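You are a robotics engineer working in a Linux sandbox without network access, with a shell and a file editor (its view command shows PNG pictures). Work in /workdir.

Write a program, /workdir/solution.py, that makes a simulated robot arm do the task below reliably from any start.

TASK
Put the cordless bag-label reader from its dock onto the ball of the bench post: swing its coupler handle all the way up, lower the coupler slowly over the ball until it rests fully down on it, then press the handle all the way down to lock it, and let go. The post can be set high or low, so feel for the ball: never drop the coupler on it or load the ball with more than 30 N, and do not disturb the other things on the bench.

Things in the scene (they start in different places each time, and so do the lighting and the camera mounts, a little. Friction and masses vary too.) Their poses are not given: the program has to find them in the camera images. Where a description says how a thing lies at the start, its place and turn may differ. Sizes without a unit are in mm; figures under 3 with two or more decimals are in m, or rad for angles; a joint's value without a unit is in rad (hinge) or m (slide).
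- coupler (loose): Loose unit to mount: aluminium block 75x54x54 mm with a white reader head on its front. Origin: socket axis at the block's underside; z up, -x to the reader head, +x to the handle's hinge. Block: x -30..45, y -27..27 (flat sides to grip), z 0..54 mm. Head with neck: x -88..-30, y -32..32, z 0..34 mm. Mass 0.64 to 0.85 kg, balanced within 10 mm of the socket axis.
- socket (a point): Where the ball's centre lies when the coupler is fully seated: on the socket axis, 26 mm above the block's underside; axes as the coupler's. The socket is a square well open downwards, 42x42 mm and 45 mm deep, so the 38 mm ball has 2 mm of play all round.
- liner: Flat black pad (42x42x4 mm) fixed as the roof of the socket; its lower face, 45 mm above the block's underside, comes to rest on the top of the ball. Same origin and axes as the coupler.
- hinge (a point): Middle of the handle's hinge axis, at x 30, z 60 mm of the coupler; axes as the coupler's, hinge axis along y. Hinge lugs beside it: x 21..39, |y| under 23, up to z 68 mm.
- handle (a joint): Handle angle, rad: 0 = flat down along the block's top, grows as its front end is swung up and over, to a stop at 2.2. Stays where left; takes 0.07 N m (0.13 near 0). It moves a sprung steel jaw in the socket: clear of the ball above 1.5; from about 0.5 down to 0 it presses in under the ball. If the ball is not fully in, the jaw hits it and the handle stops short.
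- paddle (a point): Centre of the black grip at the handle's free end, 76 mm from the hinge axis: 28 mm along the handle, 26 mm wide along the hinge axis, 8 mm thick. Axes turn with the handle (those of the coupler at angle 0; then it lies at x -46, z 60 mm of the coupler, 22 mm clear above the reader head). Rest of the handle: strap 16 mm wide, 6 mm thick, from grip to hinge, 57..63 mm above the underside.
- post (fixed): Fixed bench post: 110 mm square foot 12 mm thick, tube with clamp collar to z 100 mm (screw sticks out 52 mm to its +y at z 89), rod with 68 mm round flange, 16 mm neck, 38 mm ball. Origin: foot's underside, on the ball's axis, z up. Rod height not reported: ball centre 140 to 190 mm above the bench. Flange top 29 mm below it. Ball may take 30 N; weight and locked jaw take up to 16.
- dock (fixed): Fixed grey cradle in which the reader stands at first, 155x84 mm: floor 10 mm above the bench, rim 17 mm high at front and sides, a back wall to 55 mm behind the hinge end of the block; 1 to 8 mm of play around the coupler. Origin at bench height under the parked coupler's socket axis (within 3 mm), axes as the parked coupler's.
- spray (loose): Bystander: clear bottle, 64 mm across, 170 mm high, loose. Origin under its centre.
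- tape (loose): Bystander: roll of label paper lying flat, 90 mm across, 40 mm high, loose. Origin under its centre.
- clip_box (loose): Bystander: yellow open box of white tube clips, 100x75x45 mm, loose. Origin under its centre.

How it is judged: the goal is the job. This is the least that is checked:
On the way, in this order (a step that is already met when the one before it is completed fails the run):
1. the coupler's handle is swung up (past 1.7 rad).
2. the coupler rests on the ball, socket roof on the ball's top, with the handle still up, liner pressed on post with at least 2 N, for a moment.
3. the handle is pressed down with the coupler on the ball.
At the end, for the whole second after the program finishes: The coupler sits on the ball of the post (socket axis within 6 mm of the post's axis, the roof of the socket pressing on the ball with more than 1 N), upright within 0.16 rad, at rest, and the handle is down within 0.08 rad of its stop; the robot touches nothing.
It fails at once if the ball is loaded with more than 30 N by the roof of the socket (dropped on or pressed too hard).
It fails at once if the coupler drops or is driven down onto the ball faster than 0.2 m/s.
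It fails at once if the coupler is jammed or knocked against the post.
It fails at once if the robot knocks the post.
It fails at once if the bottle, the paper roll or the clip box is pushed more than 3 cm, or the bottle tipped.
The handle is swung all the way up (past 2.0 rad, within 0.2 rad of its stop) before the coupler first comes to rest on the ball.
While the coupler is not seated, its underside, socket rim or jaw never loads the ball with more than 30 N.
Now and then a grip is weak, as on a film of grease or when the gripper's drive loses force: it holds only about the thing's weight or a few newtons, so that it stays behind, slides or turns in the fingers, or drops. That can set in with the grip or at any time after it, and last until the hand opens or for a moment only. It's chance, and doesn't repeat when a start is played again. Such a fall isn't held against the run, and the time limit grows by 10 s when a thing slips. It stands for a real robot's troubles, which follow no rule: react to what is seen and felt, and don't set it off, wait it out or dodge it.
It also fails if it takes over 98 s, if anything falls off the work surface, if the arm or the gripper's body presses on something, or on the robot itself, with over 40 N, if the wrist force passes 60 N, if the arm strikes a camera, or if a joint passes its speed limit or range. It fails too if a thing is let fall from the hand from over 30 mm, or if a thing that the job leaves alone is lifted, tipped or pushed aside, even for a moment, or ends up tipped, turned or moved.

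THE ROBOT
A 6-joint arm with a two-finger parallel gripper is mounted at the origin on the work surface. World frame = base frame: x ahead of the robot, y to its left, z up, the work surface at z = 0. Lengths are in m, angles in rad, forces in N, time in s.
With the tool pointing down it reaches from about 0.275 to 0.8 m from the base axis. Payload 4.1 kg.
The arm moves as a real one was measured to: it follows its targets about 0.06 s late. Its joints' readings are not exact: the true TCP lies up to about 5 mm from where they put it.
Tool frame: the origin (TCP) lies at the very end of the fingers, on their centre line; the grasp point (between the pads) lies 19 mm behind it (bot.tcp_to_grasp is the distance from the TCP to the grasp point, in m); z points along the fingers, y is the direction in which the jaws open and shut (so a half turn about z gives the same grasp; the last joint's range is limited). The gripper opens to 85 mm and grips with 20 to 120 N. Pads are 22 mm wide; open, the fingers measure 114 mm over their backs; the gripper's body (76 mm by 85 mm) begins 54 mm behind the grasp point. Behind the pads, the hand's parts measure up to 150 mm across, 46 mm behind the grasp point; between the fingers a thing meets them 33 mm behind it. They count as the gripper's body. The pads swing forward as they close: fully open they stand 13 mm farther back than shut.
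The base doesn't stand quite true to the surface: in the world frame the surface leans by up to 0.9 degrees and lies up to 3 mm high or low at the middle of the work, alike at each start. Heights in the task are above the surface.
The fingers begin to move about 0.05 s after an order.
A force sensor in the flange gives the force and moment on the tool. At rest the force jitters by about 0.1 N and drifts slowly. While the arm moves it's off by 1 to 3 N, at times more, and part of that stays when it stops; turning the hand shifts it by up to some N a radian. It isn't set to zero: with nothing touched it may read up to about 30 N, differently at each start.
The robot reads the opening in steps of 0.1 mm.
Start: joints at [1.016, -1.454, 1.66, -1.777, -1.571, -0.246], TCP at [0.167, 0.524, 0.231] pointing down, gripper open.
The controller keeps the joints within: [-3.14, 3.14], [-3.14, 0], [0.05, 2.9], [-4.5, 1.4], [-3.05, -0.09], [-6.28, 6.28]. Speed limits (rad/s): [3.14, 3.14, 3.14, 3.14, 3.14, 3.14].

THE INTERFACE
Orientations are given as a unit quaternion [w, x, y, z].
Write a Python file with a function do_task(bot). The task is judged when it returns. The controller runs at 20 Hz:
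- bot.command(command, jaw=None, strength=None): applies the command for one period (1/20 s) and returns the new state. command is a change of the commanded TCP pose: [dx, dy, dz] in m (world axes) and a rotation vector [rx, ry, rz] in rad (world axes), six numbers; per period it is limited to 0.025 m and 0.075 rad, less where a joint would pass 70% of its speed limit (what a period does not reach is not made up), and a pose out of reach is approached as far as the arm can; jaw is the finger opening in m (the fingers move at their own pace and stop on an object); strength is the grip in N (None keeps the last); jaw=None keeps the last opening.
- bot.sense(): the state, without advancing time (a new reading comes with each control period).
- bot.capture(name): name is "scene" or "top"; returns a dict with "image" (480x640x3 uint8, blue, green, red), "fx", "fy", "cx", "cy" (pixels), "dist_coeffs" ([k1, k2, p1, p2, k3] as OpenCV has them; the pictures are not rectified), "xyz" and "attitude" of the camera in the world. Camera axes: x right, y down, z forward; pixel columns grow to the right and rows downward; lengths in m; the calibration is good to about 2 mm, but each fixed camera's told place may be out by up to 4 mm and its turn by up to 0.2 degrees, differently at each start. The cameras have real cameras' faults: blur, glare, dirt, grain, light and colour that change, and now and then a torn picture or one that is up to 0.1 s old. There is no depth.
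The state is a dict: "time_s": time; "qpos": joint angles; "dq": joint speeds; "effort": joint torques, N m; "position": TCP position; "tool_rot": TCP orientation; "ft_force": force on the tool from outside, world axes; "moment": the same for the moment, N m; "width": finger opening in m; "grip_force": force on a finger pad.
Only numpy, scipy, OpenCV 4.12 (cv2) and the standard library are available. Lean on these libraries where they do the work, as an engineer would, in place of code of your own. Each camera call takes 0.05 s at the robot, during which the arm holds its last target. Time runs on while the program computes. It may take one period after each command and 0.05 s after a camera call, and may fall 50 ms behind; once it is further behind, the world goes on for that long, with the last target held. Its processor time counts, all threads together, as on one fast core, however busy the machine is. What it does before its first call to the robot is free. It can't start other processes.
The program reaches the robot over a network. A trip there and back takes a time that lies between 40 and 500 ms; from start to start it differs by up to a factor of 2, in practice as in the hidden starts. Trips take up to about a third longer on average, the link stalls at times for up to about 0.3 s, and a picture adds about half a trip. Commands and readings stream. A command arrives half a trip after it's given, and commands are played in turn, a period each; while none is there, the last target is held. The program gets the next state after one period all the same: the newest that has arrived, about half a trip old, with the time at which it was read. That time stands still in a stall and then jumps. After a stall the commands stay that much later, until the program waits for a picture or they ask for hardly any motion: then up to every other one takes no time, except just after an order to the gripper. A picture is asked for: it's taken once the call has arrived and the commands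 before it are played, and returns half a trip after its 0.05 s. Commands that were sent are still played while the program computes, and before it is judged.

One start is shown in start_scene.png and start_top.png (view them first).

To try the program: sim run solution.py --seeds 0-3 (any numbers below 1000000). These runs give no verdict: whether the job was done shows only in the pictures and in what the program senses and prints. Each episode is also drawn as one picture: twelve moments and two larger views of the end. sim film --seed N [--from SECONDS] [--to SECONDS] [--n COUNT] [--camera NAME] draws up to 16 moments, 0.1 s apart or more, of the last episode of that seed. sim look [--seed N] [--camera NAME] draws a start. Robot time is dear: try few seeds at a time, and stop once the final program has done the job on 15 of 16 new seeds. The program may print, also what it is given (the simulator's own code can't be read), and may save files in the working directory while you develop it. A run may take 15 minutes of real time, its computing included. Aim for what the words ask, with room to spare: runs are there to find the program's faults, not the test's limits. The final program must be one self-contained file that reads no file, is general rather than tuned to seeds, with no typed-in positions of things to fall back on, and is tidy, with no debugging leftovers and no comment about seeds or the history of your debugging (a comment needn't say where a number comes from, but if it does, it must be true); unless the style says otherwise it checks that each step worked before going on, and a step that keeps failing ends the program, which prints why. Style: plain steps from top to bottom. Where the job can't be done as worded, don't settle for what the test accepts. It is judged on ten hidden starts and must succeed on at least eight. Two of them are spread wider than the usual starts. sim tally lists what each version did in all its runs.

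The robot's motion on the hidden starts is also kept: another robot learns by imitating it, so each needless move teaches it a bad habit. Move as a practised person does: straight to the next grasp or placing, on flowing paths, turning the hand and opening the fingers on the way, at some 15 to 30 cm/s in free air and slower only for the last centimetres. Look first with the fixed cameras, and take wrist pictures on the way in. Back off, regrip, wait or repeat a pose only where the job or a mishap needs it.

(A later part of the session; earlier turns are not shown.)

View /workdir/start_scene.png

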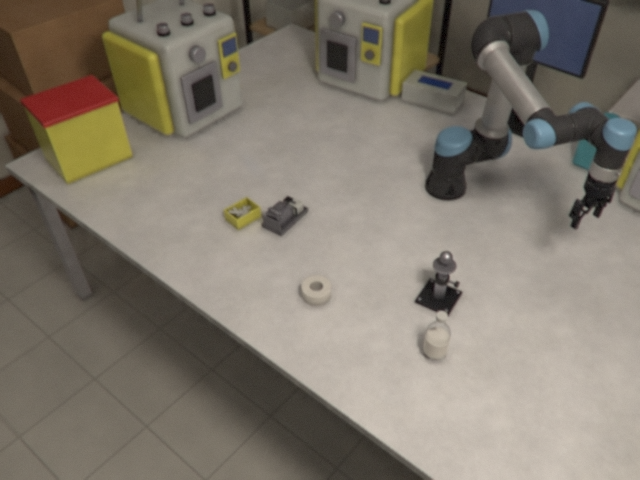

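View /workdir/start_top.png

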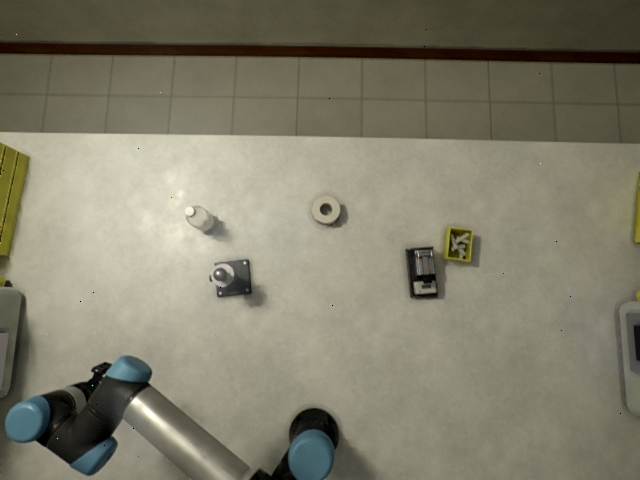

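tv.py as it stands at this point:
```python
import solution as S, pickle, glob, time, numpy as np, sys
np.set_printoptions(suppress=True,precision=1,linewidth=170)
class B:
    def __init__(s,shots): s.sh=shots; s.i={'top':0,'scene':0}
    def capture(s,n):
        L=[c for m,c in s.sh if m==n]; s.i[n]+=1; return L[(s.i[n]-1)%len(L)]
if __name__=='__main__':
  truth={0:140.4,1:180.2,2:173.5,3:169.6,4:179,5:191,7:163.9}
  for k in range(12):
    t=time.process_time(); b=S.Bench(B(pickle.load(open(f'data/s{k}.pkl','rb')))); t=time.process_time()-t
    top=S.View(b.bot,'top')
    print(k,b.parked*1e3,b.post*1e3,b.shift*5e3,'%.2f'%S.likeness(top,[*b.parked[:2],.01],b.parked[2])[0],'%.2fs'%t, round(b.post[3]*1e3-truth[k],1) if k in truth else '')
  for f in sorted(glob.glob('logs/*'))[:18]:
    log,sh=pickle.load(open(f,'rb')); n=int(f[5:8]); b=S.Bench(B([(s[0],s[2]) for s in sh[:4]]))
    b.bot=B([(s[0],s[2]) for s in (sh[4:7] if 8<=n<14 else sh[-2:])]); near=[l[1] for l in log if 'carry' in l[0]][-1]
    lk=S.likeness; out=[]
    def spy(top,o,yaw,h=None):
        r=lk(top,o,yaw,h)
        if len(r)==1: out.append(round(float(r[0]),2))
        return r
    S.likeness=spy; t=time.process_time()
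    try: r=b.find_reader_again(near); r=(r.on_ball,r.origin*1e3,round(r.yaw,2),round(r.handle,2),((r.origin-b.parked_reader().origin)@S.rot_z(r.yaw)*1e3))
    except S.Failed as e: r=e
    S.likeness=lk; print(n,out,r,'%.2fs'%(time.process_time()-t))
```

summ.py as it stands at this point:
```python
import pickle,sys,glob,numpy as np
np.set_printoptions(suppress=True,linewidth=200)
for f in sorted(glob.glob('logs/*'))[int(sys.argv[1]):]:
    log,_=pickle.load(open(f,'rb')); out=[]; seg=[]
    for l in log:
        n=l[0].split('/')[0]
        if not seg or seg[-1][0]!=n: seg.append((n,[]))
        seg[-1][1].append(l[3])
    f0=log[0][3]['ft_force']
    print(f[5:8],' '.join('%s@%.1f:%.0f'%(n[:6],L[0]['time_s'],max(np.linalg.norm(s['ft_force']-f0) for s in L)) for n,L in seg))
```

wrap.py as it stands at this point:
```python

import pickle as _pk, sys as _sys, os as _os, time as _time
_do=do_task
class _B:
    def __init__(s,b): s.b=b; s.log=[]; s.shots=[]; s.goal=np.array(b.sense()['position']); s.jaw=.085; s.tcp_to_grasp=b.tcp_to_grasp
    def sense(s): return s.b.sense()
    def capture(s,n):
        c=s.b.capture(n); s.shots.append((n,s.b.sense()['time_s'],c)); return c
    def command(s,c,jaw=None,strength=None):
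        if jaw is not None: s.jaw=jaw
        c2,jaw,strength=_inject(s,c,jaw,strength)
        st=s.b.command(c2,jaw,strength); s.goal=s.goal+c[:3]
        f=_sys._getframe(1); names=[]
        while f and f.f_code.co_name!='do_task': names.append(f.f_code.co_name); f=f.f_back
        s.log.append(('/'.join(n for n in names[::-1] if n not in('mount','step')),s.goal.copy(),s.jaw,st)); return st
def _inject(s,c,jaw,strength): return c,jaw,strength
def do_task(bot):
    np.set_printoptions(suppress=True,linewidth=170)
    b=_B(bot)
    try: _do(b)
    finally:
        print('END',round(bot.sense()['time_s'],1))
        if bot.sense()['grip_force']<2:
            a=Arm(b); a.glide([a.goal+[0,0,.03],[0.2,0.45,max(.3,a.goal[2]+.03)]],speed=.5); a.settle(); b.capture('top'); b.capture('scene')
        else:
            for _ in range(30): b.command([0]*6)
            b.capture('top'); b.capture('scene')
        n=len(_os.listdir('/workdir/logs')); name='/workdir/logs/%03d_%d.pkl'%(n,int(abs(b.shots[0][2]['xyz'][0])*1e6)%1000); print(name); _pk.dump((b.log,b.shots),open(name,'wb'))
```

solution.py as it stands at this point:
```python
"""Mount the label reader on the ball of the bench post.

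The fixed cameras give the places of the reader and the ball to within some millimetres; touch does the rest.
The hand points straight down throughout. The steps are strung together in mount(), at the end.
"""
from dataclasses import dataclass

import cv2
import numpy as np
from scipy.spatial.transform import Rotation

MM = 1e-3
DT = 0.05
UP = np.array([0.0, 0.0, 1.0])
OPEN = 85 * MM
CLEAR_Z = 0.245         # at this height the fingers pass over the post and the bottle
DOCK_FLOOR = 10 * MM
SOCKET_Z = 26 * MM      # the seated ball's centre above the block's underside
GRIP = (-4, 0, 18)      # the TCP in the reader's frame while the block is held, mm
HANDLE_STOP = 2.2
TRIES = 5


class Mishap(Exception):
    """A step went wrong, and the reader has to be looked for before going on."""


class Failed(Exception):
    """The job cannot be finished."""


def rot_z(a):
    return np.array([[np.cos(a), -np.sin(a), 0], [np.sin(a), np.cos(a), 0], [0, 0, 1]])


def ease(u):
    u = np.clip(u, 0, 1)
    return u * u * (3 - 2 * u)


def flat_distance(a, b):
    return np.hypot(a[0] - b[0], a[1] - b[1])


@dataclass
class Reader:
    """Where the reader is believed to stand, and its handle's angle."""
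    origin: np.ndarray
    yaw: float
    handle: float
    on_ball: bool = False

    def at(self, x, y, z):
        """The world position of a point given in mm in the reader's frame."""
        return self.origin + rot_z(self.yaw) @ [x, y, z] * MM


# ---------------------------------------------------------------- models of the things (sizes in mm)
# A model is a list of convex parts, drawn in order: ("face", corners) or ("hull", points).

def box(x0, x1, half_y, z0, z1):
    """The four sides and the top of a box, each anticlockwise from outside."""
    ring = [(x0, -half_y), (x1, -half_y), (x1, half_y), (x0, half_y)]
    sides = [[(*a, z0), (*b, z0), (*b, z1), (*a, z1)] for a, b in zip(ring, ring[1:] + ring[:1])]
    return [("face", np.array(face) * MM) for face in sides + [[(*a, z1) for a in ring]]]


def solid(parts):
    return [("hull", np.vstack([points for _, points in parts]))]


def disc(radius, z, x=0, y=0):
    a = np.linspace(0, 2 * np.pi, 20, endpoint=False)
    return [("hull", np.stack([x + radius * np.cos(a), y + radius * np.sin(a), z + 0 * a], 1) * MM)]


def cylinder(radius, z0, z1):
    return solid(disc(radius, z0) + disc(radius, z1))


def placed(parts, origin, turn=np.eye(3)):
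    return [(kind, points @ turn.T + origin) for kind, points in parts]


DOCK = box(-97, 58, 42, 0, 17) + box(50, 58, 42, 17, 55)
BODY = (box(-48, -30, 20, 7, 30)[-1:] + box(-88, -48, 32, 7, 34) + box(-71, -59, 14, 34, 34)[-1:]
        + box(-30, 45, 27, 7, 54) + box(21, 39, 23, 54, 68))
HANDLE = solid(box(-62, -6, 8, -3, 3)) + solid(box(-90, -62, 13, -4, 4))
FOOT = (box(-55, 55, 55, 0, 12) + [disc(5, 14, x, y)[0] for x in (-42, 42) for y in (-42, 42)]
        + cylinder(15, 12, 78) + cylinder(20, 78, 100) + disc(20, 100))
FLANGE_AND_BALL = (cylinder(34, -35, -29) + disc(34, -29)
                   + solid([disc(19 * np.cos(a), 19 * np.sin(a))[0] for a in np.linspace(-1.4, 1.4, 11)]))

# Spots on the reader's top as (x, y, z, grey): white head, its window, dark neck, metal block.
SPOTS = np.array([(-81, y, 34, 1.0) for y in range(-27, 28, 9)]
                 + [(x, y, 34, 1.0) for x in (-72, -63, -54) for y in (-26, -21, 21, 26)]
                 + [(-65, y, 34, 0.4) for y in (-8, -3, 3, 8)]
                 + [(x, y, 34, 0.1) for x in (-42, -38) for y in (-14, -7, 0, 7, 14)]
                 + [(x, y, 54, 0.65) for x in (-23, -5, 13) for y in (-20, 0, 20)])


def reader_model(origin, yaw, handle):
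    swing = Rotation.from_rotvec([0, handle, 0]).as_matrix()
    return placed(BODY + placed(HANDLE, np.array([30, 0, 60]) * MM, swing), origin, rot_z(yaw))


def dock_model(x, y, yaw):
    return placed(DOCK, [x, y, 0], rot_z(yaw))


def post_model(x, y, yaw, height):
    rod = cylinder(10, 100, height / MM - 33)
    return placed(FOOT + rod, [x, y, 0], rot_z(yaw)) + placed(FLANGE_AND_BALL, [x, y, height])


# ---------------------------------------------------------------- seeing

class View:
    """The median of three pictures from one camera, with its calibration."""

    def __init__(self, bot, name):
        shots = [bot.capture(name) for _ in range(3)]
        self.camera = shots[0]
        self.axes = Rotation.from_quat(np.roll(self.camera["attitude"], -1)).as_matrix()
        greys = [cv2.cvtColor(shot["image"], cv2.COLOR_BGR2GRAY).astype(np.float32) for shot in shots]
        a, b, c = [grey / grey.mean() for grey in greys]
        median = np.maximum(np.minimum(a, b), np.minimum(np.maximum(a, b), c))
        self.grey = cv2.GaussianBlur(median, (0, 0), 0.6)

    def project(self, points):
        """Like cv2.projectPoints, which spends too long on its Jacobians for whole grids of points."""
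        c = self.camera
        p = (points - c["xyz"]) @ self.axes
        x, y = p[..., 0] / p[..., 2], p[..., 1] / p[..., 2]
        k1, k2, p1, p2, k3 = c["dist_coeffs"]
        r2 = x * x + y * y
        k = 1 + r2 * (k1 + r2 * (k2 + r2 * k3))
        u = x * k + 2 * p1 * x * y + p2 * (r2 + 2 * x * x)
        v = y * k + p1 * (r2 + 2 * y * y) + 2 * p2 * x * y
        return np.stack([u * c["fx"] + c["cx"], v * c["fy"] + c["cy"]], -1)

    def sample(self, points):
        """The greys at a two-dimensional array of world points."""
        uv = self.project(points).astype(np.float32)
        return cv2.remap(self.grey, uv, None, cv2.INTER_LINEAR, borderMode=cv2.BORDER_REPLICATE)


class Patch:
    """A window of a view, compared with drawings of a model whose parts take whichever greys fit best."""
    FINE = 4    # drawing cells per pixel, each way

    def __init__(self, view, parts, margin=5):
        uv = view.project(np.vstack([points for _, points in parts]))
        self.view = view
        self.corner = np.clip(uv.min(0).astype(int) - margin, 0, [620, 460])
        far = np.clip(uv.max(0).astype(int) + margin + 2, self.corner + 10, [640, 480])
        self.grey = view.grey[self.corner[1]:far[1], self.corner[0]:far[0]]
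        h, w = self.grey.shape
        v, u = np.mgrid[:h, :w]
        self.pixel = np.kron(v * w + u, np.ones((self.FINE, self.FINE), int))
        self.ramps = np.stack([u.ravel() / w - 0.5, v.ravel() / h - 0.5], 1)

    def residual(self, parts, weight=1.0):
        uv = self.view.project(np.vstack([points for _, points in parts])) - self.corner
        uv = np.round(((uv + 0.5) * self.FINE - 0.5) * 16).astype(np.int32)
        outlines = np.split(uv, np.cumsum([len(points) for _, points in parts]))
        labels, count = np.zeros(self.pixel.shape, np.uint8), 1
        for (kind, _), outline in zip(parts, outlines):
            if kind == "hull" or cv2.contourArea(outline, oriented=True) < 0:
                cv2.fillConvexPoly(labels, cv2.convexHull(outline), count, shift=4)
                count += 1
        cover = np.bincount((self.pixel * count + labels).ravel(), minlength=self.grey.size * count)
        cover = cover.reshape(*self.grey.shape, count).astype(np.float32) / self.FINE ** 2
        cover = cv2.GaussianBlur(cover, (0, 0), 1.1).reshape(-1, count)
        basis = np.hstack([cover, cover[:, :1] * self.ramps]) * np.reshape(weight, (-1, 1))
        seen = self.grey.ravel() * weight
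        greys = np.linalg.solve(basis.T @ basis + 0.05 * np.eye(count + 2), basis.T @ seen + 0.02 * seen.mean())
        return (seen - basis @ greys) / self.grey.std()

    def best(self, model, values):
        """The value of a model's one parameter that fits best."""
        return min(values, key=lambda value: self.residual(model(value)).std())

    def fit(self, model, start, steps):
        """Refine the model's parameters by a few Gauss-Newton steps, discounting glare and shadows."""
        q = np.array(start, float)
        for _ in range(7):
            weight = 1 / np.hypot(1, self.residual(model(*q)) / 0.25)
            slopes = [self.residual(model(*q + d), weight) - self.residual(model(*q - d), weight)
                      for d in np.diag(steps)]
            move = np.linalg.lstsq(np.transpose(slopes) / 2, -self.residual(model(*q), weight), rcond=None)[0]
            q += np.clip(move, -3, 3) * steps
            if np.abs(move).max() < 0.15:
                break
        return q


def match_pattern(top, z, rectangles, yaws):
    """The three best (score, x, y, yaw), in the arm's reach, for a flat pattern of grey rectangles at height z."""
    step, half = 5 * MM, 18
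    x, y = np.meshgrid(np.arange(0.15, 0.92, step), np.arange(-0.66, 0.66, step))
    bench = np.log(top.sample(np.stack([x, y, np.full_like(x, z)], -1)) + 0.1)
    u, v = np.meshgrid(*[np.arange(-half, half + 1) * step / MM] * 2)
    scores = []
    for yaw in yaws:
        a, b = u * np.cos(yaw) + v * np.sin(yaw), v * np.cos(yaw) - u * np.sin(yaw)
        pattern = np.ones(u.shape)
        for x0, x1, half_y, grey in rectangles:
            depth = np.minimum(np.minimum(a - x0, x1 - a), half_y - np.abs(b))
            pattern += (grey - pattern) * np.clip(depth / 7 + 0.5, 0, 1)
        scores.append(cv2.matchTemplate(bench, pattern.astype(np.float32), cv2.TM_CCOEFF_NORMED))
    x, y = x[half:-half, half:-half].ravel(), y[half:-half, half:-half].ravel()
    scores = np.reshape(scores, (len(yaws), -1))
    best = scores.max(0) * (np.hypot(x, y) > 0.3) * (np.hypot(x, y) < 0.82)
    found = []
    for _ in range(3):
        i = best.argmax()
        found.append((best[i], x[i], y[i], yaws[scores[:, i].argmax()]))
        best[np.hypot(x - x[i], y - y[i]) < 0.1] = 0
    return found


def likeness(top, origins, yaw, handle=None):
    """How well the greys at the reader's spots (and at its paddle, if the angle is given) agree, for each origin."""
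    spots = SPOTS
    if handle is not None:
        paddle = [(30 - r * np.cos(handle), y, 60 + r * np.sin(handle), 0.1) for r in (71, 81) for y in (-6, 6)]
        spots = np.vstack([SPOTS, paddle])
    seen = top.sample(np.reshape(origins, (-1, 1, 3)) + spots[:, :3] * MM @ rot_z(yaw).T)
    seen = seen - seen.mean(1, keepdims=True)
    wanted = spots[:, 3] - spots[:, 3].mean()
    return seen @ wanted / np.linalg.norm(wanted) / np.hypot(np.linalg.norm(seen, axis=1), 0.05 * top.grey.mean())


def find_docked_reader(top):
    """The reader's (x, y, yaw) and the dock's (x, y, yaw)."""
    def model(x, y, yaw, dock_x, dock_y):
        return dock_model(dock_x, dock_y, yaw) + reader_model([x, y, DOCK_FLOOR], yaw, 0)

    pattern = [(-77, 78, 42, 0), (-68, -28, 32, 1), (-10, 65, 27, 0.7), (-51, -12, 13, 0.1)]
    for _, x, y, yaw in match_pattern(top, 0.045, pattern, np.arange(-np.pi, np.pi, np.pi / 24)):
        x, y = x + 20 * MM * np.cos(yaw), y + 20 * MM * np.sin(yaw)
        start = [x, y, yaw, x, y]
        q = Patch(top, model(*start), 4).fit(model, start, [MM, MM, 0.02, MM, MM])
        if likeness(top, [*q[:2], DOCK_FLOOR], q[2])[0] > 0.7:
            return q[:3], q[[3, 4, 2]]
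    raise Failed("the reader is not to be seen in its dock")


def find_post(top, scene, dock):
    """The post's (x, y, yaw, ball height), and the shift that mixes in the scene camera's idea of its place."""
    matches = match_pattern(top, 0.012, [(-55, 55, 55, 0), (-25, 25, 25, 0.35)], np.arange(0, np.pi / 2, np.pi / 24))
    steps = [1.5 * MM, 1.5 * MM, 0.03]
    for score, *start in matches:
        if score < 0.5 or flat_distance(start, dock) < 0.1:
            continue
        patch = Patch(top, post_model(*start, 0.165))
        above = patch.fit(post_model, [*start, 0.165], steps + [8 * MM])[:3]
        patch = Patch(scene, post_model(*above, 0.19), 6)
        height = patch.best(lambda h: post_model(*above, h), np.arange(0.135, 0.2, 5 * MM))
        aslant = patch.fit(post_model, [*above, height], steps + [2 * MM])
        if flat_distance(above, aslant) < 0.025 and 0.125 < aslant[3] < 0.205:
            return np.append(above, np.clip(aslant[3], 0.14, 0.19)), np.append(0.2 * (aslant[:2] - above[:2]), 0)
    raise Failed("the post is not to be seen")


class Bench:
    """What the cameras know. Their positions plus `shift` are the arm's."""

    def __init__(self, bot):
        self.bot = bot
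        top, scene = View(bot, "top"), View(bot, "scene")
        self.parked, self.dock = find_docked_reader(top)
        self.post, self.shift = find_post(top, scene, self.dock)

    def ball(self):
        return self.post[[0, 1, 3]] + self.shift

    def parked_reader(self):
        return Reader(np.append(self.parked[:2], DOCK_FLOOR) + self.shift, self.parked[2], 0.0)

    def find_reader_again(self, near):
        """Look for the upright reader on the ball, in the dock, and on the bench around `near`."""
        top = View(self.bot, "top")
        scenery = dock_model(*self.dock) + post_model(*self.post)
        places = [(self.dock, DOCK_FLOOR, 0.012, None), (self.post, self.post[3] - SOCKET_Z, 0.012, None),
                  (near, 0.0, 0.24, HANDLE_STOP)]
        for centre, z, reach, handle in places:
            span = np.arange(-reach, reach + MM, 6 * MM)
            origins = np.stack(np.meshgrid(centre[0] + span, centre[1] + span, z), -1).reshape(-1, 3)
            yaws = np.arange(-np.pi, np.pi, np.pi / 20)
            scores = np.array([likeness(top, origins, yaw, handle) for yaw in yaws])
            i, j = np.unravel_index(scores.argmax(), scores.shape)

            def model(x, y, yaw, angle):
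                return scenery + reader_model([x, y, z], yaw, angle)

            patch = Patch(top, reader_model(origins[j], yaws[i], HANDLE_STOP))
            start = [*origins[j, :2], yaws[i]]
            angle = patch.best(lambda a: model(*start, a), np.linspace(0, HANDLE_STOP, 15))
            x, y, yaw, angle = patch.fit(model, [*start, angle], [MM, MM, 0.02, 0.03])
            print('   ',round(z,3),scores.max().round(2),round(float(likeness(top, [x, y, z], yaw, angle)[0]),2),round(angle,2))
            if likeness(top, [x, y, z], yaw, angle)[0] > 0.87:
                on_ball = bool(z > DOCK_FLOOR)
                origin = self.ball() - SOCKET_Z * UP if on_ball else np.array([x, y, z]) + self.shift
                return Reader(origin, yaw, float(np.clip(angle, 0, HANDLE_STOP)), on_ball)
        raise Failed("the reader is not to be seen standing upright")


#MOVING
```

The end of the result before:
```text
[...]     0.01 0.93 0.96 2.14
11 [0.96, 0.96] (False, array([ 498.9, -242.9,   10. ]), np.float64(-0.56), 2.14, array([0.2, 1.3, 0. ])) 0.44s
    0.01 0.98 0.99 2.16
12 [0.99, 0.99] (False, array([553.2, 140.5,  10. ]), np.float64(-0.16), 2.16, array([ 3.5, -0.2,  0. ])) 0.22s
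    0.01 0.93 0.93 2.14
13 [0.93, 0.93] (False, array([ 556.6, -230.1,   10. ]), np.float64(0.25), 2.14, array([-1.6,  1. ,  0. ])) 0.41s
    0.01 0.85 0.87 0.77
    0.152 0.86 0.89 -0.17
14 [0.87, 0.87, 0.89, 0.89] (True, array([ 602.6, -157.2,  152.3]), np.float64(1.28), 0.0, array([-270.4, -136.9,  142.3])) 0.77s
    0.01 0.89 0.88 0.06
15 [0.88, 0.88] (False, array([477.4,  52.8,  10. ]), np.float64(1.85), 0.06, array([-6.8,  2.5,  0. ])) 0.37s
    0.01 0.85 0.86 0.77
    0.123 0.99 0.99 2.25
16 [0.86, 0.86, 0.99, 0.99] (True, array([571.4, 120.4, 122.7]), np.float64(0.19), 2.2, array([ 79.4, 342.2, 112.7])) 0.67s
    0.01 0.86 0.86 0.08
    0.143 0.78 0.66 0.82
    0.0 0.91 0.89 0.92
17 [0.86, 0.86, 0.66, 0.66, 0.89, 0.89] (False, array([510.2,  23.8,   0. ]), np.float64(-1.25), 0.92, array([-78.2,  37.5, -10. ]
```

```bash
cd /workdir; python3 - <<'E'
s=open('solution.py').read()
a=s.index("# Spots on the reader's"); b=s.index('\n\n\ndef reader_model')
s=s[:a]+'''# Spots on the reader's top: on the white head, its dark window, the dark neck and the metal block.
SPOTS = [[(-81, y, 34) for y in (-24, -8, 8, 24)] + [(x, y, 34) for x in (-68, -56) for y in (-24, 24)],
         [(-65, y, 34) for y in (-7, 7)],
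         [(-39, y, 34) for y in (-12, -4, 4, 12)],
         [(x, y, 54) for x in (-21, 10) for y in (-17, 17)]]'''+s[b:]
a=s.index('def likeness'); b=s.index('def find_docked')
s=s[:a]+'''def likeness(top, origins, yaw, handle=None):
    """For each origin, the weakest of the contrasts that the reader (and its paddle, if the angle is given) shows."""
    def greys(spots):
        seen = top.sample(np.reshape(origins, (-1, 1, 3)) + np.array(spots) * MM @ rot_z(yaw).T)
        return np.log(seen + 0.1 * top.grey.mean())

    head, window, neck, block = map(greys, SPOTS)
    contrasts = [head.min(1) - window.max(1), head.min(1) - neck.max(1), block.min(1) - neck.max(1)]
    if handle is not None:
        paddle = greys([(30 - r * np.cos(handle), y, 60 + r * np.sin(handle)) for r in (72, 80) for y in (-5, 5)])
        contrasts.append(block.mean(1) - paddle.max(1))
    return np.min(contrasts, axis=0) - head.std(1)


'''+s[b:]
s=s.replace("[0] > 0.87:","[0] > 0.08:").replace("[0] > 0.7:","[0] > 0:")
open('solution.py','w').write(s)
E
python3 tv.py | cut -c1-130
```

```text
0 [ 560.  -230.7  250.9] [572.7 120.2 900.2 149.1] [-7.9  0.2  0. ] 0.60 0.90s 8.7
1 [ 547.9  141.8 -154.1] [ 600.7 -156.6  954.8  178.6] [ 9.2 -2.6  0. ] 0.63 0.89s -1.6
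2 [ 499.7  -64.2 -154.7] [ 612.7  198.  1008.9  169. ] [0.6 9.1 0. ] 0.52 0.83s -4.5
Traceback (most recent call last):
  File "/workdir/tv.py", line 10, in <module>
    t=time.process_time(); b=S.Bench(B(pickle.load(open(f'data/s{k}.pkl','rb')))); t=time.process_time()-t
                             ~~~~~~~^^^^^^^^^^^^^^^^^^^^^^^^^^^^^^^^^^^^^^^^^^^^^
  File "/workdir/solution.py", line 274, in __init__
    self.parked, self.dock = find_docked_reader(top)
                             ~~~~~~~~~~~~~~~~~~^^^^^
  File "/workdir/solution.py", line 248, in find_docked_reader
    raise Failed("the reader is not to be seen in its dock")
solution.Failed: the reader is not to be seen in its dock
```

```bash
cd /workdir; python3 - <<'E'
s=open('solution.py').read()
s=s.replace("""    contrasts = [head.min(1) - window.max(1), head.min(1) - neck.max(1), block.min(1) - neck.max(1)]""","""    contrasts = [head.mean(1) - window.mean(1), block.mean(1) - neck.mean(1)]""")
s=s.replace("block.mean(1) - paddle.max(1)","block.mean(1) - paddle.mean(1)").replace("axis=0) - head.std(1)","axis=0) - 2 * head.std(1) - block.std(1) - neck.std(1)")
s=s.replace("[0] > 0:","[0] > -10:")
open('solution.py','w').write(s)
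E
python3 tv.py | cut -c1-130; python3 - <<'E'
import solution as S,pickle,numpy as np
from tv import B
np.set_printoptions(precision=2)
for k in (3,7,0):
    b=S.Bench(B(pickle.load(open(f'data/s{k}.pkl','rb')))); top=S.View(b.bot,'top')
    print([ top.sample(np.array([[[*b.parked[:2],.01]]])+np.array(s)*1e-3@S.rot_z(b.parked[2]).T)[0] for s in S.SPOTS])
E
```

```text
0 [ 560.  -230.7  250.9] [572.7 120.2 900.2 149.1] [-7.9  0.2  0. ] 0.51 0.87s 8.7
1 [ 547.9  141.8 -154.1] [ 600.7 -156.6  954.8  178.6] [ 9.2 -2.6  0. ] 0.63 0.87s -1.6
2 [ 499.7  -64.2 -154.7] [ 612.7  198.  1008.9  169. ] [0.6 9.1 0. ] 0.44 0.84s -4.5
3 [ 476.9   59.4 -389. ] [ 622.3 -264.4  161.1  173.1] [5.  3.4 0. ] 0.04 0.80s 3.5
4 [595.1 -84.5 -76.8] [ 537.   287.4 1247.1  179.6] [-2.1  1.3  0. ] 0.64 0.79s 0.6
5 [ 627.1   89.2 -675.1] [ 498.4 -267.4 1040.8  190. ] [ 2.5 -3.3  0. ] 0.54 0.88s -1.0
6 [ 551.7 -190.    81.8] [540.8 178.8 256.3 184.2] [ 5.7 -0.1  0. ] 0.71 0.89s 
7 [ 560.8  147.2 -163.7] [ 461.9 -107.6 1058.5  162.7] [-3.9  4.3  0. ] 1.16 0.70s -1.2
8 [ 497.  -244.1 -553.3] [502.3 219.7 526.  147.1] [5.1 0.7 0. ] 0.60 0.83s 
9 [561.  191.4 424.3] [ 650.2 -220.8 1471.8  180.5] [-2.4  7.5  0. ] 0.03 0.85s 
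10 [ 472.8 -273.4  448.8] [619.7 100.4 769.8 174.5] [4.6 4.2 0. ] 0.68 0.78s 
11 [ 505.1 -208.6 -800.2] [603.9 168.4 648.6 155.1] [ 1.6 -3.1  0. ] 0.39 0.71s 
    0.01 -0.16 -0.79 1.77
    0.154 0.95 1.09 0.03
0 [-0.79, -0.79, 1.09, 1.09] (True, array([536.5, 287.7, 153.8]), np.float64(-0.08), 0.03, array([-88.1, 366. , 143.8])) 0.79s
    0.01 -0.07 -0.63 2.18
    0.164 0.71 0.81 0.09
1 [-0.63, -0.63, 0.81, 0.81] (True, array([ 499.1, -268. ,  164. ]), np.float64(-0.73), 0.09, array([ 141.5, -351.6,  154. ])) 1.0
    0.01 -0.14 -0.13 0.63
    0.152 0.61 0.67 0.11
2 [-0.13, -0.13, 0.67, 0.67] (True, array([ 602.6, -157.2,  152.3]), np.float64(-0.16), 0.11, array([  99.9, -286.1,  142.3])) 0.7
    0.01 -0.08 -0.19 0.15
    0.147 0.46 -0.97 1.37
    0.0 0.0 -0.03 0.64
3 [-0.19, -0.19, -0.97, -0.97, -0.03, -0.03] the reader is not to be seen standing upright 2.27s
    0.01 -0.06 -0.12 0.07
    0.143 0.29 0.42 -0.38
4 [-0.12, -0.12, 0.42, 0.42] (True, array([612.7, 199.9, 142.7]), np.float64(-0.25), 0.0, array([ 43.8, 282.2, 132.7])) 0.92s
    0.01 -0.07 -0.17 -0.03
    0.123 0.49 0.6 0.08
5 [-0.17, -0.17, 0.6, 0.6] (True, array([571.4, 120.4, 122.7]), np.float64(0.16), 0.08, array([ 69.7, 344.3, 112.7])) 0.93s
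    0.01 -0.05 -0.34 0.25
    0.137 0.64 0.53 -0.24
6 [-0.34, -0.34, 0.53, 0.53] (True, array([ 461.2, -106.6,  136.5]), np.float64(-0.14), 0.0, array([ -62.1, -266. ,  126.5])) 0.95
    0.01 -0.39 -3.13 1.15
    0.158 -0.17 -0.31 1.08
    0.0 -0.01 -0.03 2.27
7 [-3.13, -3.13, -0.31, -0.31, -0.03, -0.03] the reader is not to be seen standing upright 2.26s
    0.01 0.28 0.34 2.13
8 [0.34, 0.34] (False, array([560.6, 192.9,  10. ]), np.float64(0.44), 2.13, array([-0.3,  0.1,  0. ])) 0.45s
    0.01 0.12 0.16 2.13
9 [0.16, 0.16] (False, array([ 505.6, -208.2,   10. ]), np.float64(-0.79), 2.13, array([-0.5,  0.7,  0. ])) 0.39s
    0.01 0.45 0.65 2.14
10 [0.65, 0.65] (False, array([ 471. , -275.4,   10. ]), np.float64(0.47), 2.14, array([-3.6, -1.3,  0. ])) 0.41s
    0.01 0.45 0.58 2.15
11 [0.58, 0.58] (False, array([ 498.8, -243.4,   10. ]), np.float64(-0.57), 2.15, array([0.3, 0.8, 0. ])) 0.38s
    0.01 0.5 0.51 2.16
12 [0.51, 0.51] (False, array([553.2, 140.5,  10. ]), np.float64(-0.16), 2.16, array([ 3.5, -0.2,  0. ])) 0.26s
    0.01 0.5 0.73 2.14
13 [0.73, 0.73] (False, array([ 556.8, -230.8,   10. ]), np.float64(0.26), 2.14, array([-1.5,  0.2,  0. ])) 0.37s
    0.01 -0.16 -0.17 0.77
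    0.152 -0.1 -0.12 -0.1
    0.0 0.43 0.49 2.1
14 [-0.17, -0.17, -0.12, -0.12, 0.49, 0.49] (False, array([513.8,  62.6,   0. ]), np.float64(-0.1), 2.1, array([-28.2, -81.7, -10.
    0.01 -0.06 -0.17 0.06
    0.147 -0.08 -0.29 1.22
    0.0 0.06 -0.31 0.08
15 [-0.17, -0.17, -0.29, -0.29, -0.31, -0.31] the reader is not to be seen standing upright 1.52s
    0.01 -0.1 -0.16 0.03
    0.123 0.63 0.47 2.25
16 [-0.16, -0.16, 0.47, 0.47] (True, array([571.4, 120.4, 122.7]), np.float64(0.19), 2.2, array([ 79.4, 342.2, 112.7])) 0.55s
    0.01 -0.13 -0.1 0.06
    0.143 -0.31 -1.18 1.29
    0.0 0.15 -0.18 -0.09
17 [-0.1, -0.1, -1.18, -1.18, -0.18, -0.18] the reader is not to be seen standing upright 2.09s
[array([1.38, 1.42, 1.44, 1.38, 1.1 , 1.42, 0.67, 1.39], dtype=float32), array([0.53, 0.55], dtype=float32), array([0.  , 0.03, 0.03, 0.05], dtype=float32), array([0.91, 1.14, 0.84, 1.14], dtype=float32)]
[array([1.13, 0.85, 1.23, 1.26, 1.16, 1.3 , 1.12, 1.19], dtype=float32), array([0.12, 0.27], dtype=float32), array([0., 0., 0., 0.], dtype=float32), array([1.06, 1.27, 1.02, 1.06], dtype=float32)]
[array([1.37, 1.37, 1.36, 1.43, 1.34, 1.4 , 1.14, 1.37], dtype=float32), array([0.5 , 0.54], dtype=float32), array([0.  , 0.  , 0.01, 0.  ], dtype=float32), array([0.95, 1.27, 0.77, 1.25], dtype=float32)]
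```

```bash
cd /workdir; python3 - <<'E'
s=open('solution.py').read()
s=s.replace("for x in (-68, -56) for y in (-24, 24)]","for x in (-73, -65) for y in (-24, 24)]")
a=s.index('    pattern = [(-77'); b=s.index('def find_post')
s=s[:a]+'''    pattern = [(-77, 78, 42, 0), (-68, -28, 32, 1), (-10, 65, 27, 0.7), (-51, -12, 13, 0.1)]
    fits = []
    for _, x, y, yaw in match_pattern(top, 0.045, pattern, np.arange(-np.pi, np.pi, np.pi / 24)):
        x, y = x + 20 * MM * np.cos(yaw), y + 20 * MM * np.sin(yaw)    # from the pattern's middle to the socket
        start = [x, y, yaw, x, y]
        q = Patch(top, model(*start), 4).fit(model, start, [MM, MM, 0.02, MM, MM])
        fits.append((likeness(top, [*q[:2], DOCK_FLOOR], q[2])[0], q))
        if fits[-1][0] > LIKE_ENOUGH:
            break
    score, q = max(fits, key=lambda fit: fit[0])
    if score < -0.15:
        raise Failed("the reader is not to be seen in its dock")
    return q[:3], q[[3, 4, 2]]


def hunt(top, centre, z, reach, handle=None):
    """The (score, x, y, yaw) at which an upright reader at height z looks likeliest, around `centre`."""
    span = np.arange(-reach, reach + MM, 6 * MM)
    origins = np.stack(np.meshgrid(centre[0] + span, centre[1] + span, z), -1).reshape(-1, 3)
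    yaws = np.arange(-np.pi, np.pi, np.pi / 24)
    scores = np.array([likeness(top, origins, yaw, handle) for yaw in yaws])
    i, j = np.unravel_index(scores.argmax(), scores.shape)
    return scores[i, j], *origins[j, :2], yaws[i]


'''+s[b:]
s=s.replace("TRIES = 5\n","LIKE_ENOUGH = 0.08      # the likeness above which the reader counts as seen\nTRIES = 5\n")
a=s.index('        top = View(self.bot, "top")\n        scenery')
s=s[:a]+'''        top = View(self.bot, "top")
        score, _, _, yaw = hunt(top, self.post, self.post[3] - SOCKET_Z, 6 * MM)
        if score > LIKE_ENOUGH:
            return Reader(self.ball() - SOCKET_Z * UP, yaw, HANDLE_STOP, on_ball=True)
        scenery = dock_model(*self.dock) + post_model(*self.post)
        for centre, z, reach, handle in [(self.dock, DOCK_FLOOR, 0.012, None), (near, 0.0, 0.24, HANDLE_STOP)]:
            def model(x, y, yaw, angle):
                return scenery + reader_model([x, y, z], yaw, angle)

            _, x, y, yaw = hunt(top, centre, z, reach, handle)
            patch = Patch(top, reader_model([x, y, z], yaw, HANDLE_STOP))
            angle = patch.best(lambda a: model(x, y, yaw, a), np.linspace(0, HANDLE_STOP, 15))
            x, y, yaw, angle = patch.fit(model, [x, y, yaw, angle], [MM, MM, 0.02, 0.03])
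            if likeness(top, [x, y, z], yaw)[0] > LIKE_ENOUGH:
                if flat_distance([x, y], self.dock) < 0.06:
                    z = DOCK_FLOOR
                return Reader(np.array([x, y, z]) + self.shift, yaw, max(angle, 0.0))
        raise Failed("the reader is not to be seen standing upright")


# ---------------------------------------------------------------- moving

class Arm:
    """Keeps the commanded pose of the hand and the newest readings, which lag it by some tenths of a second."""

    def __init__(self, bot):
        self.bot = bot
        self.state = bot.sense()
        self.goal = np.array(self.state["position"], float)
        x_axis = Rotation.from_quat(np.roll(self.state["tool_rot"], -1)).apply([1, 0, 0])
        self.yaw = np.arctan2(x_axis[1], x_axis[0])
        self.last_move = np.zeros(3)
        self.zero = np.zeros(3)     # the force reading with nothing touched
        self.sag = 0.0              # how far the hand hangs below its target then

    @property
    def width(self):
        return self.state["width"]

    @property
    def pinch(self):
        return self.state["grip_force"]

    @property
    def force(self):
        return self.state["ft_force"] - self.zero

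    def step(self, move=(0, 0, 0), turn=0.0, jaw=None, strength=None):
        self.state = self.bot.command([*move, 0, 0, turn], jaw, strength)
        self.last_move = np.array(move, float)
        self.goal = self.goal + move
        self.yaw += turn

    def mean_force(self, periods):
        forces = []
        for _ in range(periods):
            self.step()
            forces.append(self.force)
        return np.mean(forces, axis=0)

    def settle(self):
        """Wait until the readings have caught up with the target."""
        for _ in range(20):
            if np.linalg.norm(self.state["position"] - self.goal) < 3 * MM and np.abs(self.state["dq"]).max() < 0.008:
                break
            self.step()

    def tare(self):
        self.settle()
        self.zero = self.zero + self.mean_force(2)
        self.sag = self.goal[2] - self.state["position"][2]

    def flow(self, points, yaw=None, speed=0.3, overlap=0.4):
        """The (move, turn) of each period of a path by the points: a leg eases in while the last one eases out."""
        legs = np.diff([self.goal, *points], axis=0)
        turn = 0.0 if yaw is None else yaw - self.yaw
        lengths = np.linalg.norm(legs, axis=1)
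        spans = np.maximum(1.5 * lengths / speed, 2.4 * np.sqrt(lengths) + 0.1)
        longest = lengths.argmax()
        spans[longest] = max(spans[longest], 1.3 * abs(turn))
        shared = np.minimum(overlap, 0.6 * np.minimum(spans[:-1], spans[1:]))
        starts = np.append(0, np.cumsum(spans[:-1] - shared))
        done = ease((np.arange(0, (starts + spans).max() + DT, DT)[:, None] - starts) / spans)
        path = self.goal + done @ legs
        path[:, :2] *= np.maximum(0.29 / np.linalg.norm(path[:, :2], axis=1, keepdims=True), 1)  # round the base
        return zip(np.diff(path, axis=0), np.diff(done[:, longest]) * turn)

    def glide(self, points, jaw=None, **how):
        for move, turn in self.flow(points, **how):
            self.step(move, turn, jaw)

    def reach(self, points, yaw, jaw):
        """Go over everything on the bench and down by the points, turning the jaws the short way across `yaw`."""
        bearing = np.arctan2(points[0][1], points[0][0])
        yaw = bearing + (yaw - bearing + np.pi / 2) % np.pi - np.pi / 2
        above = [*points[0][:2], max(CLEAR_Z, points[0][2] + 0.06)]
        self.glide([above, *points], jaw, yaw=yaw, overlap=0.6)

    def brake(self):
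        for share in (0.65, 0.5, 0.3):
            self.step(self.last_move * share)
        self.settle()

    def creep(self, speed):
        """One period downwards, never far ahead of the readings, so that a late link cannot build up force."""
        speed *= np.clip(np.hypot(*self.goal[:2]) / 0.6, 0.6, 1) ** 1.7     # the arm is stiffer near its base
        ahead = self.state["position"][2] + self.sag - self.goal[2]
        self.step(-UP * np.clip(speed * 0.25 - ahead, 0, speed * DT))

    def let_go(self):
        """Start to open the fingers, and wait until the pads are free."""
        start = min(self.width, OPEN - 3 * MM)
        for _ in range(20):
            self.step(jaw=OPEN)
            if self.width > start + 2 * MM:
                break


# ---------------------------------------------------------------- the steps

def pinch_point(reader, angle):
    """Where the TCP is while the pads hold the end of the paddle."""
    return reader.at(29 - 82 * np.cos(angle), 0, 48 + 82 * np.sin(angle))


def pinch_paddle(arm, reader):
    """Pinch the paddle lightly, so that it can turn between the pads.

    The width at which the first pad meets it tells how far off to the side it is: the hand follows, and that
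    offset is returned.
    """
    side = rot_z(reader.yaw)[:, 1]
    start, jaw, offset, untouched = arm.goal, 56 * MM, None, []
    for _ in range(50):
        roll = np.cross(UP, arm.state["moment"]) @ side
        if arm.pinch < 0.15 or not untouched:
            untouched.append(roll)
        elif offset is None:
            offset = side * np.sign(roll - np.median(untouched[-3:])) * max(arm.width - 25.5 * MM, 0) / 2
        if arm.width < 26.2 * MM and arm.pinch > 3.5:
            return arm.goal - start
        if jaw > 25.7 * MM:
            jaw = max(jaw - 2 * MM, 25.65 * MM)
        elif arm.width < 26 * MM:
            jaw -= 0.03 * MM
        arm.step(np.zeros(3) if offset is None else (start + offset - arm.goal) / 2, jaw=jaw, strength=20)
    raise Mishap("the fingers missed the paddle")


def swing_handle_up(arm, reader):
    """Take the paddle round and a little past its stop. Only a handle that is there is still between the pads."""
    start, end = reader.handle, HANDLE_STOP + 0.22
    for u in np.linspace(0, 1, 12 + int(14 * (end - start)))[1:]:
        arm.step(pinch_point(reader, start + (end - start) * ease(u)) - arm.goal)
        if arm.pinch < 0.5:
            break
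    arm.settle()
    if arm.pinch < 1:
        raise Mishap("the paddle slipped out of the fingers")
    reader.handle = HANDLE_STOP
    arm.let_go()


def grip_block(arm):
    """Close on the block's flat sides and return the width."""
    for _ in range(25):
        arm.step(jaw=40 * MM, strength=60)
        if arm.pinch > 40 or arm.width < 50 * MM:
            break
    if not 52 * MM < arm.width < 56 * MM:
        raise Mishap("the fingers missed the block")
    return arm.width


def holding(arm):
    return arm.width > 50 * MM and arm.pinch > 1


def sliding(arm, width):
    """The pads sink in further as the block slides down them, and a failing drive shows in the pinch."""
    return arm.width < width - 0.5 * MM or arm.pinch < 35


def put_back(arm, grip):
    """After a slip at lift-off, set down what is still held and go back to the grip pose with open fingers."""
    risen = arm.state["position"][2] - grip[2]
    arm.brake()
    if holding(arm):
        arm.glide([grip + UP * min(35 * MM, arm.goal[2] - grip[2])], speed=0.15)
        arm.tare()
        while holding(arm) and arm.force[2] < 3 and arm.goal[2] > grip[2]:
            arm.creep(0.010)
        arm.let_go()
    elif risen > 0.055:
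        raise Mishap("the reader fell while it was lifted")
    arm.glide([grip], OPEN, speed=0.2)


def carry(arm, seat, width):
    """Lift the reader and take it over the ball. Returns False if it slipped at lift-off and was put back."""
    grip = arm.goal
    over = seat + UP * 0.070
    overlap = np.clip(5 * (flat_distance(grip, seat) - 0.1), 0.1, 0.7)
    for move, _ in arm.flow([[*grip[:2], over[2]], over, seat + UP * 0.052], overlap=overlap):
        if sliding(arm, width):
            if np.linalg.norm(arm.state["position"] - grip) < 0.07:
                print("The reader slipped at lift-off.")
                put_back(arm, grip)
                return False
            if not holding(arm):
                arm.brake()
                raise Mishap("the reader fell on the way")
            move[2] = max(move[2], min(2 * MM, over[2] + 0.02 - arm.goal[2]))   # it hangs lower, so keep higher
        arm.step(move)
    return True


def lower_onto_ball(arm, seat, width):
    """Feel down over the ball, stepping aside when it meets the socket's rim or wall, until it bears the reader."""
    arm.tare()
    bumps = 0
    while bumps < 15 and arm.goal[2] > seat[2] - 0.02:
        if not holding(arm):
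            raise Mishap("the reader fell over the post")
        if np.linalg.norm(arm.force) < 2.5:
            arm.creep(0.009)
            continue
        arm.mean_force(3)
        force = arm.mean_force(2)
        sideways = np.hypot(*force[:2])
        if force[2] > max(3, 1.2 * sideways):
            if arm.goal[2] < seat[2] + 0.024:       # too deep for the rim: this is the socket's roof
                return
            if sliding(arm, width):
                raise Mishap("the reader slid down onto the post")
        if np.linalg.norm(force) > 2:
            bumps += 1
            for _ in range(4):
                arm.step(force * [1, 1, 0] / sideways * 0.5 * MM)
            arm.settle()
    raise Failed("the socket does not go over the ball")


def get_behind_handle(arm, reader):
    """From the grip, rise and pass with a finger on either side of the handle, and close behind it."""
    for move, _ in arm.flow([reader.at(GRIP[0], 0, 108), reader.at(118, 0, 97)], speed=0.25, overlap=0.35):
        x, _, z = (arm.goal - reader.origin) @ rot_z(reader.yaw) / MM
        arm.step(move, jaw=8 * MM if x > 108 else 64 * MM if z > 85 else OPEN, strength=20)


def lock_handle(arm, reader, unsure):
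    """Push the handle over with the fingertips and press it onto its stop. Its height is known to `unsure`."""
    def pushing_point(angle):
        # Behind the top the fingers rise faster than the paddle's end, which would otherwise wedge against them.
        behind = ease((angle - 0.8) / 0.8)
        radius = 76 + 6 * behind
        return reader.at(41 - behind - radius * np.cos(angle), 0, 60 - 6 * behind + radius * np.sin(angle))

    arm.tare()
    start, end = 2.62, (unsure - MM) / 0.076
    off_arc = arm.goal - pushing_point(start)
    for u in np.linspace(0, 1, 52)[1:]:
        arm.step(pushing_point(start + (end - start) * ease(u)) + off_arc * (1 - ease(6 * u)) - arm.goal)
        if np.linalg.norm(arm.force) > 15:
            arm.glide([arm.goal + UP * 0.03])
            raise Mishap("the handle stopped short")
    locked_z = reader.at(0, 0, 59)[2]
    while arm.force[2] < 6:
        if arm.goal[2] < locked_z - 0.018:
            raise Mishap("the fingers missed the handle")
        arm.creep(0.005)
    arm.settle()
    if arm.state["position"][2] > locked_z + unsure:
        raise Mishap("the handle stopped short")


def look_again(arm, bench):
    """Let go, take the arm out of the top camera's way and find the reader."""
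    near = arm.goal - bench.shift
    arm.let_go()
    high = max(arm.goal[2] + 0.02, bench.ball()[2] + 0.14)
    arm.glide([[*arm.goal[:2], high], [0.15, 0.40, high]], yaw=1.2, overlap=0.3)
    return bench.find_reader_again(near)


def raise_handle(arm, bench, reader):
    arm.reach([pinch_point(reader, reader.handle)], reader.yaw, 56 * MM)
    offset = pinch_paddle(arm, reader)
    reader.origin += offset
    bench.shift += offset
    swing_handle_up(arm, reader)


def seat_on_ball(arm, bench, reader):
    """From the grip pose, put the reader on the ball and let go. Returns where it is then."""
    held_at = rot_z(reader.yaw) @ GRIP * MM
    seat = bench.ball() - SOCKET_Z * UP + held_at
    for _ in range(TRIES):
        width = grip_block(arm)
        if carry(arm, seat, width):
            break
    else:
        raise Failed("the reader keeps slipping out of the fingers")
    lower_onto_ball(arm, seat, width)
    arm.let_go()
    origin = arm.goal - held_at
    origin[2] = min(origin[2], seat[2] - held_at[2] + 6 * MM)       # any more is the reader having slid down
    return Reader(origin, reader.yaw, HANDLE_STOP, on_ball=True)


def check_room_for_hand(bench, reader):
    x, y, _ = (bench.ball() - reader.at(*GRIP)) @ rot_z(reader.yaw)
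    if np.hypot(x, max(abs(y) - 0.04, 0)) < 0.085:
        raise Failed("the reader stands too close to the post for the hand to take it")


def mount(bot):
    bench = Bench(bot)
    arm = Arm(bot)
    reader = bench.parked_reader()
    for _ in range(TRIES):
        try:
            if reader.on_ball:      # it got there by a mishap
                arm.reach([reader.at(125, 0, 97)], reader.yaw, 8 * MM)
                lock_handle(arm, reader, unsure=12 * MM)
            else:
                check_room_for_hand(bench, reader)
                if reader.handle < 2.03:
                    raise_handle(arm, bench, reader)
                    arm.glide([reader.at(GRIP[0], 0, 95), reader.at(*GRIP)], OPEN, speed=0.25, overlap=0.35)
                else:
                    arm.reach([reader.at(*GRIP)], reader.yaw, OPEN)
                reader = seat_on_ball(arm, bench, reader)
                get_behind_handle(arm, reader)
                lock_handle(arm, reader, unsure=5 * MM)
            arm.glide([arm.goal + UP * 0.06], speed=0.2)
            return
        except Mishap as mishap:
            print(f"Looking again: {mishap}.")
            reader = look_again(arm, bench)
    raise Failed("too many mishaps")


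def do_task(bot):
    try:
        mount(bot)
        print("The reader is on the ball and locked.")
    except Failed as failure:
        print(f"Stopped: {failure}.")
'''
open('solution.py','w').write(s)
E
python3 tv.py | cut -c1-130; sed -i "s/'mount','step'/'mount','step','seat_on_ball','raise_handle'/" wrap.py;  cat solution.py wrap.py > x.py; sim run x.py --seeds 12-15 | grep -v drawn; python3 summ.py 18
```

```text
0 [ 560.  -230.7  250.9] [572.7 120.2 900.2 149.1] [-7.9  0.2  0. ] 0.61 0.55s 8.7
1 [ 547.9  141.8 -154.1] [ 600.7 -156.6  954.8  178.6] [ 9.2 -2.6  0. ] 0.71 0.48s -1.6
2 [ 499.7  -64.2 -154.7] [ 612.7  198.  1008.9  169. ] [0.6 9.1 0. ] 0.75 0.45s -4.5
3 [ 476.9   59.4 -389. ] [ 622.3 -264.4  161.1  173.1] [5.  3.4 0. ] 0.25 0.43s 3.5
4 [595.1 -84.5 -76.8] [ 537.   287.4 1247.1  179.6] [-2.1  1.3  0. ] 0.66 0.42s 0.6
5 [ 627.1   89.2 -675.1] [ 498.4 -267.4 1040.8  190. ] [ 2.5 -3.3  0. ] 0.56 0.46s -1.0
6 [ 551.7 -190.    81.8] [540.8 178.8 256.3 184.2] [ 5.7 -0.1  0. ] 0.74 0.49s 
7 [ 560.8  147.2 -163.7] [ 461.9 -107.6 1058.5  162.7] [-3.9  4.3  0. ] 1.16 0.38s -1.2
8 [ 497.  -244.1 -553.3] [502.3 219.7 526.  147.1] [5.1 0.7 0. ] 0.67 0.45s 
9 [561.  191.4 424.3] [ 650.2 -220.8 1471.8  180.5] [-2.4  7.5  0. ] 0.17 0.47s 
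10 [ 472.8 -273.4  448.8] [619.7 100.4 769.8 174.5] [4.6 4.2 0. ] 0.70 0.44s 
11 [ 505.1 -208.6 -800.2] [603.9 168.4 648.6 155.1] [ 1.6 -3.1  0. ] 0.39 0.42s 
0 [] (True, array([536.5, 287.7, 153.8]), np.float64(-0.0), 2.2, array([-58.2, 371.9, 143.8])) 0.05s
1 [] (True, array([ 499.1, -268. ,  164. ]), np.float64(-0.79), 2.2, array([ 161.1, -343.1,  154. ])) 0.05s
2 [] (True, array([ 602.6, -157.2,  152.3]), np.float64(-0.26), 2.2, array([ 128.3, -274.6,  142.3])) 0.05s
3 [] (True, array([ 623.3, -263.8,  146.6]), np.float64(-0.52), 2.2, array([ 287.8, -207.7,  136.6])) 0.05s
4 [] (True, array([612.7, 199.9, 142.7]), np.float64(-0.26), 2.2, array([ 41.2, 282.5, 132.7])) 0.05s
5 [] (True, array([571.4, 120.4, 122.7]), np.float64(0.26), 2.2, array([103.4, 335.7, 112.7])) 0.05s
6 [] (True, array([ 461.2, -106.6,  136.5]), np.float64(-1.05), 2.2, array([ 171. , -212.9,  126.5])) 0.05s
7 [] (True, array([541.9, 178.7, 158.3]), np.float64(2.09), 2.2, array([ 324.8, -174.8,  148.3])) 0.05s
8 [0.34] (False, array([560.6, 192.7,  10. ]), np.float64(0.44), np.float64(2.13), array([-0.4, -0. ,  0. ])) 0.35s
9 [0.16] (False, array([ 505.6, -208.2,   10. ]), np.float64(-0.79), np.float64(2.13), array([-0.5,  0.7,  0. ])) 0.27s
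10 [0.66] (False, array([ 471.3, -275.9,   10. ]), np.float64(0.46), np.float64(2.14), array([-3.6, -1.9,  0. ])) 0.26s
11 [] (True, array([503.3, 219.9, 121. ]), np.float64(0.13), 2.2, array([ 65.7, 459.1, 111. ])) 0.05s
12 [0.53] (False, array([553.2, 140.7,  10. ]), np.float64(-0.15), np.float64(2.16), array([ 3.5, -0. ,  0. ])) 0.20s
13 [0.7] (False, array([ 556.6, -230.3,   10. ]), np.float64(0.25), np.float64(2.15), array([-1.6,  0.8,  0. ])) 0.21s
14 [0.02, 0.5] (False, array([513.8,  62.7,   0. ]), np.float64(-0.1), np.float64(2.1), array([-28.2, -81.7, -10. ])) 1.08s
15 [] (True, array([ 623.3, -263.8,  146.6]), np.float64(0.26), 2.2, array([  56.6, -350.4,  136.6])) 0.05s
16 [] (True, array([571.4, 120.4, 122.7]), np.float64(0.26), 2.2, array([103.4, 335.7, 112.7])) 0.05s
17 [-0.32, 0.31] (False, array([687.5,  94.4,   0. ]), np.float64(2.57), 0.0, array([ -74.2, -233. ,  -10. ])) 1.08s
seed 12: stopped at 10.44 s: the force at the wrist passed 60 N (10.44 s, 0.33 s of it while the program computed)
  peaks (forces smoothed over 0.04 s; joint_speed as a share of its limit): {'wrist_N': 60.61, 'joint_speed': 0.22}
  printed:
    The reader slipped at lift-off.
seed 13: ran (31.72 s, 0.42 s of it while the program computed)
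  peaks (forces smoothed over 0.04 s; joint_speed as a share of its limit): {'wrist_N': 15.02, 'joint_speed': 0.44}
  printed:
    The reader is on the ball and locked.
    END 26.6
    /workdir/logs/020_63.pkl
seed 14: ran (31.99 s, 0.34 s of it while the program computed)
  peaks (forces smoothed over 0.04 s; joint_speed as a share of its limit): {'wrist_N': 13.22, 'joint_speed': 0.39}
  printed:
    The reader is on the ball and locked.
    END 26.5
    /workdir/logs/019_152.pkl
seed 15: ran (24.62 s, 0.32 s of it while the program computed)
  peaks (forces smoothed over 0.04 s; joint_speed as a share of its limit): {'wrist_N': 15.01, 'joint_speed': 0.28}
  printed:
    Stopped: the socket does not go over the ball.
    END 21.4
    /workdir/logs/018_62.pkl
4 run
018 reach@1.4:7 pinch_@5.6:9 swing_@6.6:17 glide@9.4:6 grip_b@10.7:6 carry@11.1:9 lower_@13.1:8 @21.4:8
019 reach@1.6:3 pinch_@5.2:7 swing_@6.2:14 glide@8.8:3 grip_b@10.1:19 carry@10.5:10 lower_@13.0:9 let_go@19.9:5 get_be@20.1:3 lock_h@21.6:9 glide@25.9:9 settle@29.3:2
020 reach@1.3:8 pinch_@4.1:8 swing_@5.0:18 glide@7.6:8 grip_b@8.8:7 carry@9.3:15 lower_@12.6:13 let_go@19.8:11 get_be@19.9:8 lock_h@21.4:10 glide@26.0:11 settle@29.1:7
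```

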